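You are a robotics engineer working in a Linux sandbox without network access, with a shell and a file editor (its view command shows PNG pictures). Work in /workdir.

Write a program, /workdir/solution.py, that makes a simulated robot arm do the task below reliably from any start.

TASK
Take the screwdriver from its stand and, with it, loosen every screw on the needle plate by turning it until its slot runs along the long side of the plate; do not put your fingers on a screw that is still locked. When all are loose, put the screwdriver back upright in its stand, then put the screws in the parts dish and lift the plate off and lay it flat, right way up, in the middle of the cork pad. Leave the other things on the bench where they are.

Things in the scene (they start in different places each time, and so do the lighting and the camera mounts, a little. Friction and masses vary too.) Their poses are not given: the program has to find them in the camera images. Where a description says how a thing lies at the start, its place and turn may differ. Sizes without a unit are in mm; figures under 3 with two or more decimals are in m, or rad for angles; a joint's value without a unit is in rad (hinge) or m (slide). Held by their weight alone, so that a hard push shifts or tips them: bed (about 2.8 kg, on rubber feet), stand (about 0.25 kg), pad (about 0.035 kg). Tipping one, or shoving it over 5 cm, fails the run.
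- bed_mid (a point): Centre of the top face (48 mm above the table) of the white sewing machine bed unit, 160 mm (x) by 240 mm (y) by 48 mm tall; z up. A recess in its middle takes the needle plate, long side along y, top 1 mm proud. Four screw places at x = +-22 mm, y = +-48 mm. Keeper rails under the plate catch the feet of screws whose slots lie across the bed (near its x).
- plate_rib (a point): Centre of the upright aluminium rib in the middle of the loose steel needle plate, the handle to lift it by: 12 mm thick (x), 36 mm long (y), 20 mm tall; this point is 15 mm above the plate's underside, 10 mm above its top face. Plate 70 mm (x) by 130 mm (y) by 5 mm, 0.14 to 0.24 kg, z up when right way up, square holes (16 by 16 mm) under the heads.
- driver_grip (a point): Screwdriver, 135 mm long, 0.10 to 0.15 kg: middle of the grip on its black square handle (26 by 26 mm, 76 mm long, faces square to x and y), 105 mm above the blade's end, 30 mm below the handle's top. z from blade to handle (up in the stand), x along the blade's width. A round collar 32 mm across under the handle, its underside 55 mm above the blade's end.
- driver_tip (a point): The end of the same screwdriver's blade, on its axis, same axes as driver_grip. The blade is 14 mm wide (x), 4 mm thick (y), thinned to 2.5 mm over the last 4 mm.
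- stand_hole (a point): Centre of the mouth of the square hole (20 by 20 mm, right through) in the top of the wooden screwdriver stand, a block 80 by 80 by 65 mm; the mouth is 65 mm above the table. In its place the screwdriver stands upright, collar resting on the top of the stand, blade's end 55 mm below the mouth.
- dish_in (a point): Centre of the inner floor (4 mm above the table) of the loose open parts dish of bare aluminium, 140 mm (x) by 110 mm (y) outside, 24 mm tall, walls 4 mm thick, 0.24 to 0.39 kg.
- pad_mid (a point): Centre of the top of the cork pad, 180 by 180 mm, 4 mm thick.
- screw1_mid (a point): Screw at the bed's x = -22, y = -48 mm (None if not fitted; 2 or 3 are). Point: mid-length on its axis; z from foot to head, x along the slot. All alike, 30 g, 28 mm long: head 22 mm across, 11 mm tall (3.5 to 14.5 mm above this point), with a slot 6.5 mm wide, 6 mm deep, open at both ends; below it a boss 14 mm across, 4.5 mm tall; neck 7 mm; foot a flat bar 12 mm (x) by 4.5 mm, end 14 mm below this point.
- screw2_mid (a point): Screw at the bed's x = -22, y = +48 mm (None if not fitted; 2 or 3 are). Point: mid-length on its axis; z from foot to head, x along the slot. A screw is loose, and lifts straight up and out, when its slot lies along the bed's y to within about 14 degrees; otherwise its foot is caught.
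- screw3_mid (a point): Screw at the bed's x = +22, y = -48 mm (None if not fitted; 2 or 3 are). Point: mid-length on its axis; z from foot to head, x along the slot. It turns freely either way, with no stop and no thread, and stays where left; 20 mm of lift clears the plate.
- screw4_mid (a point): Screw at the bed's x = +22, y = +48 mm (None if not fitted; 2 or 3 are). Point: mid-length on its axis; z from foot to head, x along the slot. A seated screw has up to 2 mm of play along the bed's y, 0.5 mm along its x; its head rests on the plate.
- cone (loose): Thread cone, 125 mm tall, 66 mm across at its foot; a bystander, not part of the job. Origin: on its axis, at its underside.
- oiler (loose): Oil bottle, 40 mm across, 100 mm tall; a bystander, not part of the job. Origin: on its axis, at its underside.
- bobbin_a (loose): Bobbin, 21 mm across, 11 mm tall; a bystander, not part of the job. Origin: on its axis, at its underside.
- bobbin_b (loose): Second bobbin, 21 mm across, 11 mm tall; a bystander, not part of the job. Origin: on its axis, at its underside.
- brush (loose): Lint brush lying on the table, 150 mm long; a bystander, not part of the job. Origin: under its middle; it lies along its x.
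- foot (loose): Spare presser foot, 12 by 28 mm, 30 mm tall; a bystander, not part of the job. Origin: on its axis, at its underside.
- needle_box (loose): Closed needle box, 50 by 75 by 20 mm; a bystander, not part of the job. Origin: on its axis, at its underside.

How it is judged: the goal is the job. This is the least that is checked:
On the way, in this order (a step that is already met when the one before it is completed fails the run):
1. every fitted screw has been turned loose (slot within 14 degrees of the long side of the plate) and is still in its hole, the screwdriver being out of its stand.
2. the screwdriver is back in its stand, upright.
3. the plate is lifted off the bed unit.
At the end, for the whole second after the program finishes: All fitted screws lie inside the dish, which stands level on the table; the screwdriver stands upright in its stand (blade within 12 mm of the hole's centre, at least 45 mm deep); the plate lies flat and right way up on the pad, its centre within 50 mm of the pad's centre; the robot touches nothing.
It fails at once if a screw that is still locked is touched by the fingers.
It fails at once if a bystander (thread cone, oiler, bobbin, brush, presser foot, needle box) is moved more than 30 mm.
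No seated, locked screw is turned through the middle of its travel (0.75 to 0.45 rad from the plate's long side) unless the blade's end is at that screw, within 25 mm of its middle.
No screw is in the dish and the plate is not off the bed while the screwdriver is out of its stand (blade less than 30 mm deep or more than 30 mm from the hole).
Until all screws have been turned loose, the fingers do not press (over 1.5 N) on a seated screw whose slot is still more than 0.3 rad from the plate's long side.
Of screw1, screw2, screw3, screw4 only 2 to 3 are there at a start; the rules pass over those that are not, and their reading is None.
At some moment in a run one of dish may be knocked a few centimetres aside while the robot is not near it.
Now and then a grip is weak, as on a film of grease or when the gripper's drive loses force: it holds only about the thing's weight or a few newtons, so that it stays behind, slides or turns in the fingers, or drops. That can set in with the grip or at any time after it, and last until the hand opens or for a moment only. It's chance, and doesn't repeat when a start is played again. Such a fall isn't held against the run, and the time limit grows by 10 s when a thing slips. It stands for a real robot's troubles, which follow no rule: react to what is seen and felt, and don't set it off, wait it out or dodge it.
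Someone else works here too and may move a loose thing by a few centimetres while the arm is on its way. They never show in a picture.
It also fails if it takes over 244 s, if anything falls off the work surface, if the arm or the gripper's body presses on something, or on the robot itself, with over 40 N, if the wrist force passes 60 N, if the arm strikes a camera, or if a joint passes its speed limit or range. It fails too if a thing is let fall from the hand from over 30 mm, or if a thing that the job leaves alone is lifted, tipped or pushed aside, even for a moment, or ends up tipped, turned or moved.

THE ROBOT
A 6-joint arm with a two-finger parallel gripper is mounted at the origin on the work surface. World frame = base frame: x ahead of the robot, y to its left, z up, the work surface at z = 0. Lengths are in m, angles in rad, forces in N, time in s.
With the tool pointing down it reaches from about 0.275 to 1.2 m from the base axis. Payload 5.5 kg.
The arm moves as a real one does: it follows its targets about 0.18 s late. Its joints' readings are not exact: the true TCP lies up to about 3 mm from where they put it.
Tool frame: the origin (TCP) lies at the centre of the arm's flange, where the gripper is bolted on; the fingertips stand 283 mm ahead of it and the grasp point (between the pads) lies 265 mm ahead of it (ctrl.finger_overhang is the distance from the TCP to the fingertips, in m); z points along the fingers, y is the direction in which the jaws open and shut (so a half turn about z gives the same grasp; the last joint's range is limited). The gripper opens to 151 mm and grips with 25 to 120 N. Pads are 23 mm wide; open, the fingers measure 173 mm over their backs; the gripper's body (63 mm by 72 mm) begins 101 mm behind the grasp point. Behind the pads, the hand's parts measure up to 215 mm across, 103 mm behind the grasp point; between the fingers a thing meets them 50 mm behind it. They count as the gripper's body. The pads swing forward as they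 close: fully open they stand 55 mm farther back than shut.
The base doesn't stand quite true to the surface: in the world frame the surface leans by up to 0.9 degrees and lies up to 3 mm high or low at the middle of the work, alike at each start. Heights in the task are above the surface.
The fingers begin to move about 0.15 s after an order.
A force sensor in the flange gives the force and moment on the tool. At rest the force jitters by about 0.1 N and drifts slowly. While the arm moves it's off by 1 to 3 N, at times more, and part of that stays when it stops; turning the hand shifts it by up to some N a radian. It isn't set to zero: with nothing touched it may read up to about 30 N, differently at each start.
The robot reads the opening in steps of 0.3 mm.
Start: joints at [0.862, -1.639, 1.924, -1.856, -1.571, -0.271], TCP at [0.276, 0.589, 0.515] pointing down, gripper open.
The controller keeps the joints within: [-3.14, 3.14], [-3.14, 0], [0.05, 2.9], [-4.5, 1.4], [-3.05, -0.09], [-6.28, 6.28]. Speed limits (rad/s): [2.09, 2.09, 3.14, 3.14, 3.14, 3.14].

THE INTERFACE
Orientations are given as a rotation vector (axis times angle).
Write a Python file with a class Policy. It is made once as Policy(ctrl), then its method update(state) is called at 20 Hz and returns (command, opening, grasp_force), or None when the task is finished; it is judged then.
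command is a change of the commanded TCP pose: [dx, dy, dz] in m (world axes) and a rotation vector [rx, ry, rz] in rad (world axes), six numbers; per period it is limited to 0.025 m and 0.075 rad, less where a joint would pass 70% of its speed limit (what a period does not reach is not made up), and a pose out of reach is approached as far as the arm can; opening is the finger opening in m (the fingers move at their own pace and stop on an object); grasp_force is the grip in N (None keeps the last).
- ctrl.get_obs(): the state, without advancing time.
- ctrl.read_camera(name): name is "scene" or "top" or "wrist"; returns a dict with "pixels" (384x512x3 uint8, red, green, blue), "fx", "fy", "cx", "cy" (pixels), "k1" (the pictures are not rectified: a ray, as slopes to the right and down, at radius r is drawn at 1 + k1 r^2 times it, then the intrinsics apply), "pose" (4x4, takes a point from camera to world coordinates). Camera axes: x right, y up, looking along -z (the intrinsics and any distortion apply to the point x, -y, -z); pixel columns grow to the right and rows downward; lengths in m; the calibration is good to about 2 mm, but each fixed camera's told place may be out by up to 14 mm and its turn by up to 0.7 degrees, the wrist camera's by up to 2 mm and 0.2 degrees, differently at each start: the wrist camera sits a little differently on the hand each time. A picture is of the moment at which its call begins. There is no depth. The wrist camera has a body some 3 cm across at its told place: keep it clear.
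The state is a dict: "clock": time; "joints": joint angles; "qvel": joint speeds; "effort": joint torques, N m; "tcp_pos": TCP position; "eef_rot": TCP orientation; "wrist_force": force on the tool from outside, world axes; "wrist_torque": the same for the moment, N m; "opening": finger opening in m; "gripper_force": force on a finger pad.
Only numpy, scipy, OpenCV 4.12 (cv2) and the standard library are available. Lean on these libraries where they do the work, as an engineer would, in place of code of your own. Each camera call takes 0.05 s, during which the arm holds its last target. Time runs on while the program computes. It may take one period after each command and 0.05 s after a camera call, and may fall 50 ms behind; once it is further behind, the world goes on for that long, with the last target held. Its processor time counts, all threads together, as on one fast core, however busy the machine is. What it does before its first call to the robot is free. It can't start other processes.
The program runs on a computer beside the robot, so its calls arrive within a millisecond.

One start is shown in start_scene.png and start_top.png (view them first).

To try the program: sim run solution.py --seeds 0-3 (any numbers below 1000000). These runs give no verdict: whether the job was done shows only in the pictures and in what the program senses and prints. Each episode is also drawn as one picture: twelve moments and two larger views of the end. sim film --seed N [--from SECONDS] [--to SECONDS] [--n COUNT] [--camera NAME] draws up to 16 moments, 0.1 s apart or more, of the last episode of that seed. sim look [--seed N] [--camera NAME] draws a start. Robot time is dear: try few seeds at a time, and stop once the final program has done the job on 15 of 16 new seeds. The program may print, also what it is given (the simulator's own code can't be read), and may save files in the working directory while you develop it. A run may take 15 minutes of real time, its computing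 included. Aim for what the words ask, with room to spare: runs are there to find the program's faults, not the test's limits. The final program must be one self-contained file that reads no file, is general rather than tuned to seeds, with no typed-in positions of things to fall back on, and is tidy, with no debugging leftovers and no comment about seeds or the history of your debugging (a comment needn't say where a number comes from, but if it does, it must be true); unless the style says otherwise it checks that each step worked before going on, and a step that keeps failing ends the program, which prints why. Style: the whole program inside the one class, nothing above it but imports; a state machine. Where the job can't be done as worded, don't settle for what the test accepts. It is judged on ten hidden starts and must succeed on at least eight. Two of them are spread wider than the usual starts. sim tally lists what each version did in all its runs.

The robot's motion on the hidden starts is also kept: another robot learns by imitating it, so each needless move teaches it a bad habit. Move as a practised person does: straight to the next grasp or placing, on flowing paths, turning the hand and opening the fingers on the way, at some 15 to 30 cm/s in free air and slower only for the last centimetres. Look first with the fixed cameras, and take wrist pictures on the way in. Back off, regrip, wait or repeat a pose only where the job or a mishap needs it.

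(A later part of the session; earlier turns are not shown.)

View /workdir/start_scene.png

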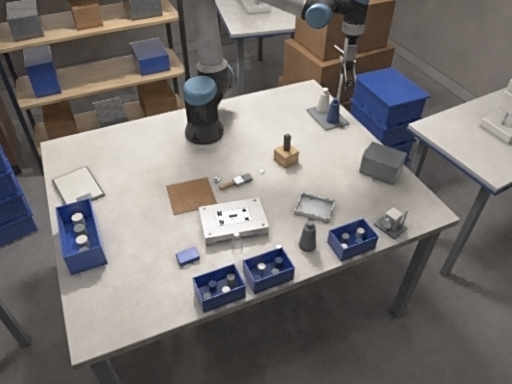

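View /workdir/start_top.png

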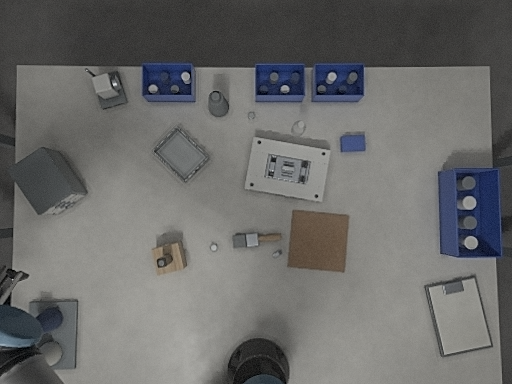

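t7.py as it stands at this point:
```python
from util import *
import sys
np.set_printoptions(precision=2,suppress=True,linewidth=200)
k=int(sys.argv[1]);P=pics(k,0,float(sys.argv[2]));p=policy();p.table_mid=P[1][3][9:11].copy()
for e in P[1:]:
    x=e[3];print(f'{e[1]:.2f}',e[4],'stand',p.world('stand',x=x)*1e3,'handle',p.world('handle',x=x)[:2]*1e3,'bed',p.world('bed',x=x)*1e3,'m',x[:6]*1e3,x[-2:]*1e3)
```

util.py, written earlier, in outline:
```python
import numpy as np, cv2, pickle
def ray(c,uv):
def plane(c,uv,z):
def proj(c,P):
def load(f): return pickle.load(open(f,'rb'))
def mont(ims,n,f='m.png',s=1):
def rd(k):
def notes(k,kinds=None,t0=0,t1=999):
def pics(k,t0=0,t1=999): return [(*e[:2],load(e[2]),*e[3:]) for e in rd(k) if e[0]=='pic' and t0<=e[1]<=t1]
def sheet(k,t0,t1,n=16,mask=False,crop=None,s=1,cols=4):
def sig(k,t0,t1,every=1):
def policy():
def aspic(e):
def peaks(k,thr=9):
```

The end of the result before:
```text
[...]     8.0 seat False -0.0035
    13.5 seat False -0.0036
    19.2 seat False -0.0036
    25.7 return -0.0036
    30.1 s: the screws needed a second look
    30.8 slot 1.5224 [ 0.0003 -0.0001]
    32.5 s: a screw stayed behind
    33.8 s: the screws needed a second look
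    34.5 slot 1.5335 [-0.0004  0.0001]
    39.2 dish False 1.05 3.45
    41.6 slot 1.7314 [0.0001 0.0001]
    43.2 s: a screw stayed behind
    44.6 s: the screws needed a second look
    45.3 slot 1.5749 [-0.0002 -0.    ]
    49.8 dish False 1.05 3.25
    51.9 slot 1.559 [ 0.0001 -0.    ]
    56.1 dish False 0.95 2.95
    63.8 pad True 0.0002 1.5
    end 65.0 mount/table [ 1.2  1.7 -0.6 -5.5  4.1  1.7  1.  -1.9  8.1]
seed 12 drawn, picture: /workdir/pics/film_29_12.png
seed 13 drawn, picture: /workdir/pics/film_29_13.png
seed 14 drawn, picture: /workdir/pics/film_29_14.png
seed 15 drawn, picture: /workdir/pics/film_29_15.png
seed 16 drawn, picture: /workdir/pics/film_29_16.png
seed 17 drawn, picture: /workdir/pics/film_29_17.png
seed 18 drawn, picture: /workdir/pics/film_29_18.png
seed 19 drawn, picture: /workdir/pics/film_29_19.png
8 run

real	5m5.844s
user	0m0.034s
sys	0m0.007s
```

```bash
cd /workdir; python3 t7.py 22 30 | awk 'NR<22 && NR>5 || NR%12==0'; python3 -c "
from util import *
for k in range(15,23):
  N=[e for e in rd(k) if e[0]=='note' and e[2][0]=='rows'];print(k,[(round(e[1]),e[2][1].round(1).tolist()) for e in N[::9]]);grips(k)
sig(22,7.2,8.3,2);notes(22,['place','state','refine','match'],27,30.2);sig(21,8,9.7,2);sig(16,53.8,54.7,2)"
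```

```text
1.77 None stand [386.2  292.97  -2.11] handle [0. 0.] bed [640.   117.    -1.33] m [ 0.14  0.27 -0.89  0.19 -0.49  1.15] [-0.02  0.  ]
1.97 None stand [386.56 291.97  -2.92] handle [386.56 291.97] bed [640.   117.    -2.11] m [ 0.02  0.3  -0.72  0.04 -0.99  1.68] [0.01 0.  ]
2.17 None stand [387.04 292.61  -2.42] handle [387.73 292.23] bed [640.   117.    -0.23] m [ 0.01  0.37 -0.66 -0.22 -1.03  2.04] [ 0.05 -0.11]
2.37 None stand [387.32 293.34  -1.35] handle [388.13 292.99] bed [640.   117.     1.09] m [-0.14  0.37 -0.64 -0.19 -1.62  2.55] [-0.02 -0.04]
4.07 driver stand [387.53 293.77  -0.98] handle [390.02 292.61] bed [640.   117.     1.37] m [-0.18  0.26 -0.64  0.32 -1.79  3.05] [-0.08 -0.07]
4.12 driver stand [387.53 293.77  -0.98] handle [390.02 292.61] bed [640.   117.     1.37] m [-0.18  0.26 -0.64  0.32 -1.79  3.05] [-0.08 -0.07]
4.27 driver stand [387.53 293.77  -0.98] handle [390.02 292.61] bed [640.   117.     1.37] m [-0.18  0.26 -0.64  0.32 -1.79  3.05] [-0.08 -0.07]
4.42 driver stand [387.53 293.77  -0.98] handle [390.02 292.61] bed [640.   117.     1.37] m [-0.18  0.26 -0.64  0.32 -1.79  3.05] [-0.08 -0.07]
4.57 driver stand [387.53 293.77  -0.98] handle [390.02 292.61] bed [640.   117.     1.37] m [-0.18  0.26 -0.64  0.32 -1.79  3.05] [-0.08 -0.07]
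4.72 driver stand [387.53 293.77  -0.98] handle [390.02 292.61] bed [640.   117.     1.37] m [-0.18  0.26 -0.64  0.32 -1.79  3.05] [-0.08 -0.07]
4.87 driver stand [387.53 293.77  -0.98] handle [390.02 292.61] bed [640.   117.     1.37] m [-0.18  0.26 -0.64  0.32 -1.79  3.05] [-0.08 -0.07]
5.02 driver stand [387.53 293.77  -0.98] handle [390.02 292.61] bed [640.   117.     1.37] m [-0.18  0.26 -0.64  0.32 -1.79  3.05] [-0.08 -0.07]
5.17 driver stand [387.53 293.77  -0.98] handle [390.02 292.61] bed [640.   117.     1.37] m [-0.18  0.26 -0.64  0.32 -1.79  3.05] [-0.08 -0.07]
5.32 driver stand [387.53 293.77  -0.98] handle [390.02 292.61] bed [640.   117.     1.37] m [-0.18  0.26 -0.64  0.32 -1.79  3.05] [-0.08 -0.07]
5.47 driver stand [387.54 293.72  -1.24] handle [389.84 292.66] bed [635.84 105.81   0.71] m [-0.18  0.18 -0.62  0.64 -1.81  3.1 ] [-0.05 -0.06]
5.62 driver stand [387.55 293.73  -1.24] handle [389.88 292.67] bed [636.04 105.93   0.76] m [-0.18  0.18 -0.62  0.64 -1.78  3.14] [-0.05 -0.06]
6.08 driver stand [387.37 293.75  -1.76] handle [389.82 292.68] bed [635.92 105.37   0.3 ] m [ 0.12  0.13 -0.63  0.82 -0.6   2.7 ] [-0.02 -0.05]
10.82 driver stand [386.79 294.65  -0.22] handle [389.91 294.08] bed [634.75 106.6    0.68] m [ 0.49  0.93 -0.54 -2.38  1.38  2.99] [-0.24 -0.08]
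14.97 driver stand [386.45 295.04   0.15] handle [389.79 294.47] bed [633.61 106.27   0.59] m [ 0.79  0.89 -0.58 -2.28  2.78  1.78] [-0.3 -0.1]
17.57 driver stand [386.25 295.02   0.65] handle [389.54 294.55] bed [633.59 106.29   0.64] m [ 0.72  1.13 -0.65 -3.47  2.43  1.88] [-0.35 -0.11]
21.88 driver stand [386.24 295.16   1.14] handle [389.53 294.73] bed [633.28 106.56   0.75] m [ 0.77  1.22 -0.58 -3.7   2.48  1.71] [-0.39 -0.12]
26.38 None stand [385.21 297.7    2.6 ] handle [389.07 295.24] bed [632.92 106.68   0.86] m [ 0.98  1.75 -0.51 -5.82  3.36  2.14] [-0.5  -0.17]
29.68 None stand [385.21 297.9    2.98] handle [385.36 298.38] bed [633.46 105.72   0.78] m [ 1.27  1.58 -0.58 -5.22  4.28  2.  ] [-0.55  0.04]
15 [(5, [-0.0, 0.0]), (6, [-0.4, 0.0]), (7, [-0.4, 0.1]), (11, [-0.5, 0.3]), (13, [-0.1, 0.7]), (16, [-0.8, 0.5]), (20, [0.3, 0.6]), (22, [-0.3, 0.5]), (24, [-0.5, 0.2])]
15 5:25mm/30N/0.65s 30:16mm/39N/3.85s 38:17mm/29N/3.45s 46:16mm/51N/3.85s 53:10mm/30N/4.05s
16 [(5, [0.1, 0.0]), (6, [0.5, 0.0]), (9, [0.9, 0.2]), (12, [0.6, 0.6]), (15, [1.2, 0.1]), (17, [0.8, 0.7]), (19, [0.6, 0.2]), (23, [0.9, 0.5]), (24, [0.7, 1.3])]
16 5:25mm/30N/22.50s 31:18mm/29N/3.75s 39:17mm/29N/3.95s 47:16mm/81N/4.40s 54:16mm/38N/0.20s 58:9mm/31N/4.05s
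17 [(4, [-0.0, -0.0]), (6, [0.5, -0.1]), (8, [1.6, -0.1]), (11, [1.1, -0.1]), (13, [1.0, -0.1]), (16, [1.3, -0.2]), (18, [0.8, -0.2]), (20, [0.6, -0.5])]
17 4:25mm/31N/18.65s 27:16mm/67N/4.25s 35:16mm/80N/3.55s 43:10mm/31N/3.75s
18 [(5, [-0.1, 0.0]), (6, [0.6, -0.0]), (9, [0.6, 0.0]), (11, [1.0, 0.1]), (14, [0.6, 0.0]), (17, [0.7, 0.2]), (20, [1.0, -0.1]), (22, [1.0, 0.1]), (24, [0.3, 0.1])]
18 4:25mm/30N/21.95s 30:17mm/30N/3.55s 37:17mm/29N/3.25s 44:17mm/29N/3.65s 52:10mm/31N/4.05s
19 [(4, [0.1, 0.0]), (6, [0.4, 0.0]), (9, [1.1, -0.1]), (11, [0.6, 0.2]), (16, [0.6, -0.0]), (18, [0.5, 0.3]), (20, [0.4, 0.3])]
19 4:25mm/30N/18.05s 26:16mm/57N/3.75s 34:16mm/86N/3.05s 40:10mm/31N/3.85s
20 [(4, [-0.1, 0.0]), (6, [0.4, 0.0]), (9, [0.2, 0.2]), (11, [0.7, 0.1]), (14, [0.9, -0.0]), (17, [0.8, -0.0]), (19, [0.5, 0.0]), (22, [0.7, 0.3]), (24, [0.3, 0.0])]
20 4:25mm/31N/22.70s 31:16mm/87N/3.95s 39:16mm/88N/3.95s 47:16mm/76N/4.05s 55:10mm/31N/3.90s
21 [(5, [0.0, -0.0]), (6, [0.7, 0.4]), (9, [0.3, -0.0]), (11, [-1.0, -1.2]), (19, [-0.0, -0.0]), (20, [0.4, 0.4]), (23, [1.2, -0.6]), (26, [0.7, -0.3]), (28, [0.6, 0.2]), (31, [0.4, -0.1]), (32, [0.6, -0.3])]
21 5:25mm/31N/11.55s 19:25mm/30N/16.30s 39:16mm/87N/3.80s 46:16mm/76N/3.25s 53:10mm/31N/3.55s
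22 [(4, [-0.1, 0.0]), (6, [0.5, 0.0]), (9, [1.3, 0.7]), (11, [-0.6, 1.6]), (15, [-0.6, 1.6]), (17, [-0.4, 1.5]), (20, [-0.0, 1.5]), (22, [-0.5, 1.7]), (24, [-0.4, 1.4])]
22 4:25mm/30N/21.81s 32:18mm/29N/0.35s 36:17mm/30N/3.65s 43:18mm/29N/0.15s 47:17mm/30N/3.45s 53:17mm/30N/3.15s 60:10mm/31N/4.10s
7.22 seat_blade aim [624.4 156.8 146.6  -6.7] err [-0.1  0.   3.5  0. ] F [ -4.2 -14.1  11.6] op 25.6 gf 19.3 cpu 0
7.33 seat_blade aim [624.4 156.8 145.   -6.7] err [-0.1  0.   3.4  0. ] F [ -4.1 -14.5  11.9] op 25.6 gf 19.3 cpu 0
7.42 seat_blade aim [624.4 156.8 143.4  -6.7] err [-0.1  0.   3.4  0. ] F [ -4.5 -14.6  12. ] op 25.6 gf 19.3 cpu 0
7.53 seat_blade aim [624.4 156.8 141.8  -6.7] err [-0.1  0.   3.4  0. ] F [ -4.4 -14.7  12.1] op 25.6 gf 19.3 cpu 0
7.62 seat_blade aim [624.4 156.8 140.2  -6.7] err [-0.1  0.   3.4  0. ] F [ -4.1 -14.6  11.7] op 25.6 gf 19.3 cpu 0
7.72 seat_blade aim [624.4 156.8 138.8  -6.7] err [-0.1  0.   3.2  0. ] F [ -4.1 -14.5  11.7] op 25.6 gf 19.3 cpu 1
7.83 seat_blade aim [624.4 156.8 138.6  -6.7] err [-0.1  0.   1.8  0. ] F [ -4.5 -14.8  11.7] op 25.6 gf 19.3 cpu 0
7.92 seat_blade aim [624.4 156.8 138.6  -6.7] err [-0.   0.   0.8  0. ] F [ -4.1 -14.6  14.8] op 25.6 gf 19.1 cpu 1
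8.03 turn_screw aim [624.4 156.8 138.8  -6.5] err [ 0.1 -0.   0.1 -0.2] F [ -4.4 -14.6  15. ] op 25.6 gf 19.1 cpu 26
8.18 turn_screw aim [624.4 156.8 138.9  -5.1] err [ 0.1 -0.  -0.  -1.6] F [ -4.2 -14.4  15.1] op 25.6 gf 19.1 cpu 0
8.28 turn_screw aim [624.4 156.8 138.9  -2.3] err [ 0.1  0.   0.  -3.9] F [ -4.3 -14.4  13.7] op 25.6 gf 19.0 cpu 0
27.32 refine bed 36 26 25 0.26 7.6
27.32 place [-0.022  0.048] 1.993 -3.76 0.53 0.3
27.32 place [ 0.022 -0.048] 1.831 -3.24 0.51 0.29
27.32 place [0.022 0.048] 2.487 1.41 0.0 0.36
27.48 refine bed 31 20 15 0.3 6.3
27.48 match bed 0.4 [ 0.003 -0.003  0.   ]
27.48 refine bed 31 28 19 0.32 7.4
27.48 place [-0.022  0.048] 1.658 -1.0 0.0 0.24
27.48 place [ 0.022 -0.048] 1.788 -3.1 0.49 0.47
27.48 place [0.022 0.048] 2.356 1.5 0.0 0.16
27.62 refine bed 30 30 30 0.19 8.1
27.62 place [-0.022  0.048] 1.56 -0.63 0.63 0.38
27.62 place [ 0.022 -0.048] 1.558 -0.79 0.65 0.5
27.62 place [0.022 0.048] 2.618 2.0 0.0 0.17
27.77 refine bed 32 30 21 0.63 11.4
27.77 place [-0.022  0.048] 1.426 -0.24 0.49 0.35
27.77 place [0.022 0.048] 2.535 1.63 0.39 0.16
27.93 refine bed 34 32 19 0.71 10.8
27.93 place [-0.022  0.048] 1.665 -0.33 0.55 0.32
27.93 place [0.022 0.048] 2.218 2.5 0.56 0.17
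28.07 refine bed 31 30 25 0.38 10.0
28.07 place [-0.022  0.048] 1.534 0.07 0.56 0.3
28.07 place [ 0.022 -0.048] 1.791 -2.15 0.42 0.42
28.07 place [0.022 0.048] 2.247 2.1 0.64 0.16
28.23 refine bed 22 22 21 0.23 6.7
28.23 place [-0.022  0.048] 1.734 0.12 0.58 0.32
28.23 place [ 0.022 -0.048] 1.526 0.17 0.61 0.4
28.23 place [0.022 0.048] 2.141 2.72 0.48 0.14
28.38 refine bed 20 20 20 0.21 14.0
28.38 place [-0.022 -0.048] 1.514 1.01 0.51 0.4
28.38 place [-0.022  0.048] 1.728 0.53 0.79 0.39
28.38 place [0.022 0.048] 0.729 2.32 0.55 0.16
28.52 refine bed 20 20 20 0.15 14.0
28.52 place [-0.022 -0.048] 1.555 0.93 0.45 0.17
28.52 place [-0.022  0.048] 1.73 0.53 0.85 0.41
28.52 place [0.022 0.048] 2.269 2.0 0.0 0.16
28.73 refine bed 20 20 20 0.26 12.9
28.73 place [-0.022 -0.048] 1.498 1.03 0.43 0.43
28.73 place [-0.022  0.048] 1.727 0.38 0.88 0.46
28.73 place [0.022 0.048] 2.356 2.0 0.0 0.13
28.88 state check_plate
29.57 refine bed 24 24 20 0.11 2.6
29.57 place [-0.022  0.048] 1.723 -0.29 0.91 0.46
29.57 place [0.022 0.048] 2.356 1.0 0.0 0.07
29.73 refine bed 24 24 24 0.14 5.7
29.73 place [-0.022 -0.048] 1.539 0.6 0.39 0.18
29.73 place [-0.022  0.048] 1.722 -0.0 1.0 0.5
29.73 place [ 0.022 -0.048] 1.513 -0.14 0.63 0.32
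29.73 place [0.022 0.048] 2.356 1.0 0.0 0.06
29.88 refine bed 24 24 24 0.1 4.1
29.88 place [-0.022 -0.048] 1.504 0.68 0.37 0.23
29.88 place [-0.022  0.048] 1.725 0.03 0.96 0.53
29.88 place [ 0.022 -0.048] 1.518 -0.08 0.61 0.34
29.88 place [0.022 0.048] 2.269 1.25 0.0 0.06
30.02 refine bed 24 24 24 0.09 2.9
30.02 place [-0.022 -0.048] 1.543 0.5 0.31 0.2
30.02 place [-0.022  0.048] 1.72 -0.02 0.95 0.48
30.02 place [ 0.022 -0.048] 1.521 -0.15 0.61 0.35
30.02 place [0.022 0.048] 2.362 0.66 0.4 0.06
30.18 refine bed 24 24 24 0.09 3.1
30.18 place [-0.022 -0.048] 1.544 0.35 0.31 0.2
30.18 place [-0.022  0.048] 1.722 -0.06 0.99 0.52
30.18 place [ 0.022 -0.048] 1.523 -0.23 0.59 0.31
30.18 place [0.022 0.048] 2.375 1.42 0.0 0.08
30.18 state take_screw
8.03 seat_blade aim [452.4 -37.9 145.7  -2.1] err [-0.1  0.1  3.5 -0. ] F [-3.3 -9.1 -0.1] op 25.6 gf 15.8 cpu 0
8.13 seat_blade aim [452.4 -37.9 144.1  -2.1] err [-0.1  0.1  3.5 -0. ] F [-3.5 -9.  -0.1] op 25.6 gf 15.8 cpu 0
8.23 seat_blade aim [452.4 -37.9 142.5  -2.1] err [-0.1  0.1  3.4 -0. ] F [-3.2 -8.9 -0. ] op 25.6 gf 15.8 cpu 0
8.33 seat_blade aim [452.4 -37.9 140.9  -2.1] err [-0.1  0.1  3.4 -0. ] F [-3.  -9.3  0.3] op 25.6 gf 15.8 cpu 1
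8.43 seat_blade aim [452.4 -37.9 139.3  -2.1] err [ 0.1 -0.   3.6 -0. ] F [-2.5 -9.2  2.7] op 25.6 gf 15.6 cpu 0
8.53 seat_blade aim [452.4 -37.9 137.9  -2.1] err [ 0.1 -0.   3.4 -0. ] F [-2.6 -9.   2.3] op 25.6 gf 15.6 cpu 0
8.63 seat_blade aim [452.4 -37.9 137.7  -2.1] err [ 0.1 -0.   2.1  0. ] F [-3.  -8.7  2.6] op 25.6 gf 15.6 cpu 0
8.73 seat_blade aim [452.4 -37.9 137.7  -2.1] err [ 0.1 -0.   1.   0. ] F [-2.8 -9.   2.4] op 25.6 gf 15.6 cpu 0
8.88 turn_screw aim [452.4 -37.9 138.   -1.3] err [ 0.1 -0.   0.  -0.7] F [-2.5 -9.2  2.4] op 25.6 gf 15.6 cpu 0
8.98 turn_screw aim [452.3 -37.9 138.    0.9] err [ 0.1 -0.  -0.  -2.7] F [-2.6 -9.2  2.2] op 25.6 gf 15.6 cpu 0
9.08 mind_driver aim [452.3 -37.8 138.    5.3] err [ 0.1 -0.  -0.  -4.5] F [-2.8 -9.4  2.3] op 25.6 gf 15.5 cpu 29
9.33 mind_driver aim [452.3 -37.8 138.    5.4] err [ 0.   0.  -0.  -1.5] F [-3.1 -8.7  1.4] op 25.6 gf 15.4 cpu 5
9.53 mind_driver aim [452.3 -37.8 138.    5.4] err [-0.   0.  -0.  -0.2] F [-3.7 -9.   1.5] op 25.6 gf 15.4 cpu 7
53.83 take_plate aim [461.  -74.7  73.7  80.9] err [-0.1  0.4 11.  -0. ] F [ 5.2 14.5 -3.8] op 32.9 gf 11.8 cpu 0
53.92 take_plate aim [461.  -74.7  69.9  80.9] err [-0.1  0.1  9.3 -0. ] F [ 4.4 15.3 -3.8] op 32.9 gf 11.8 cpu 0
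54.02 take_plate aim [461.  -74.7  78.7  80.9] err [ 0.8 -0.3 -3.1 -0. ] F [10.5 14.5  5.6] op 32.9 gf 14.5 cpu 0
54.12 take_plate aim [461.  -74.7  78.7  80.9] err [ 0.8 -0.3 -2.5 -0. ] F [ 5.7 15.6  0.4] op 32.9 gf 10.6 cpu 0
54.23 take_plate aim [461.  -74.7  78.7  80.9] err [ 1.1 -0.4 -0.6  0. ] F [17.5 14.2  7.3] op 26.8 gf 15.7 cpu 0
54.33 take_plate aim [461.  -74.7  78.7  80.9] err [ 3.1 -1.2  1.8  0. ] F [19.9 14.1  6.9] op 15.9 gf 38.4 cpu 0
54.42 take_plate aim [461.  -74.7  78.7  80.9] err [ 3.  -1.2  2.   0. ] F [21.5 13.5  4. ] op 15.9 gf 38.1 cpu 0
54.52 take_plate aim [461.  -74.7  78.7  80.9] err [ 2.9 -1.1  2.1  0. ] F [21.5 13.2  4. ] op 15.9 gf 38.1 cpu 0
54.62 find_plate aim [461.  -74.7  79.9  80.9] err [ 0.8 -0.4 -0.5  0. ] F [ 4.  14.9 -4.7] op 30.3 gf 7.2 cpu 0
```

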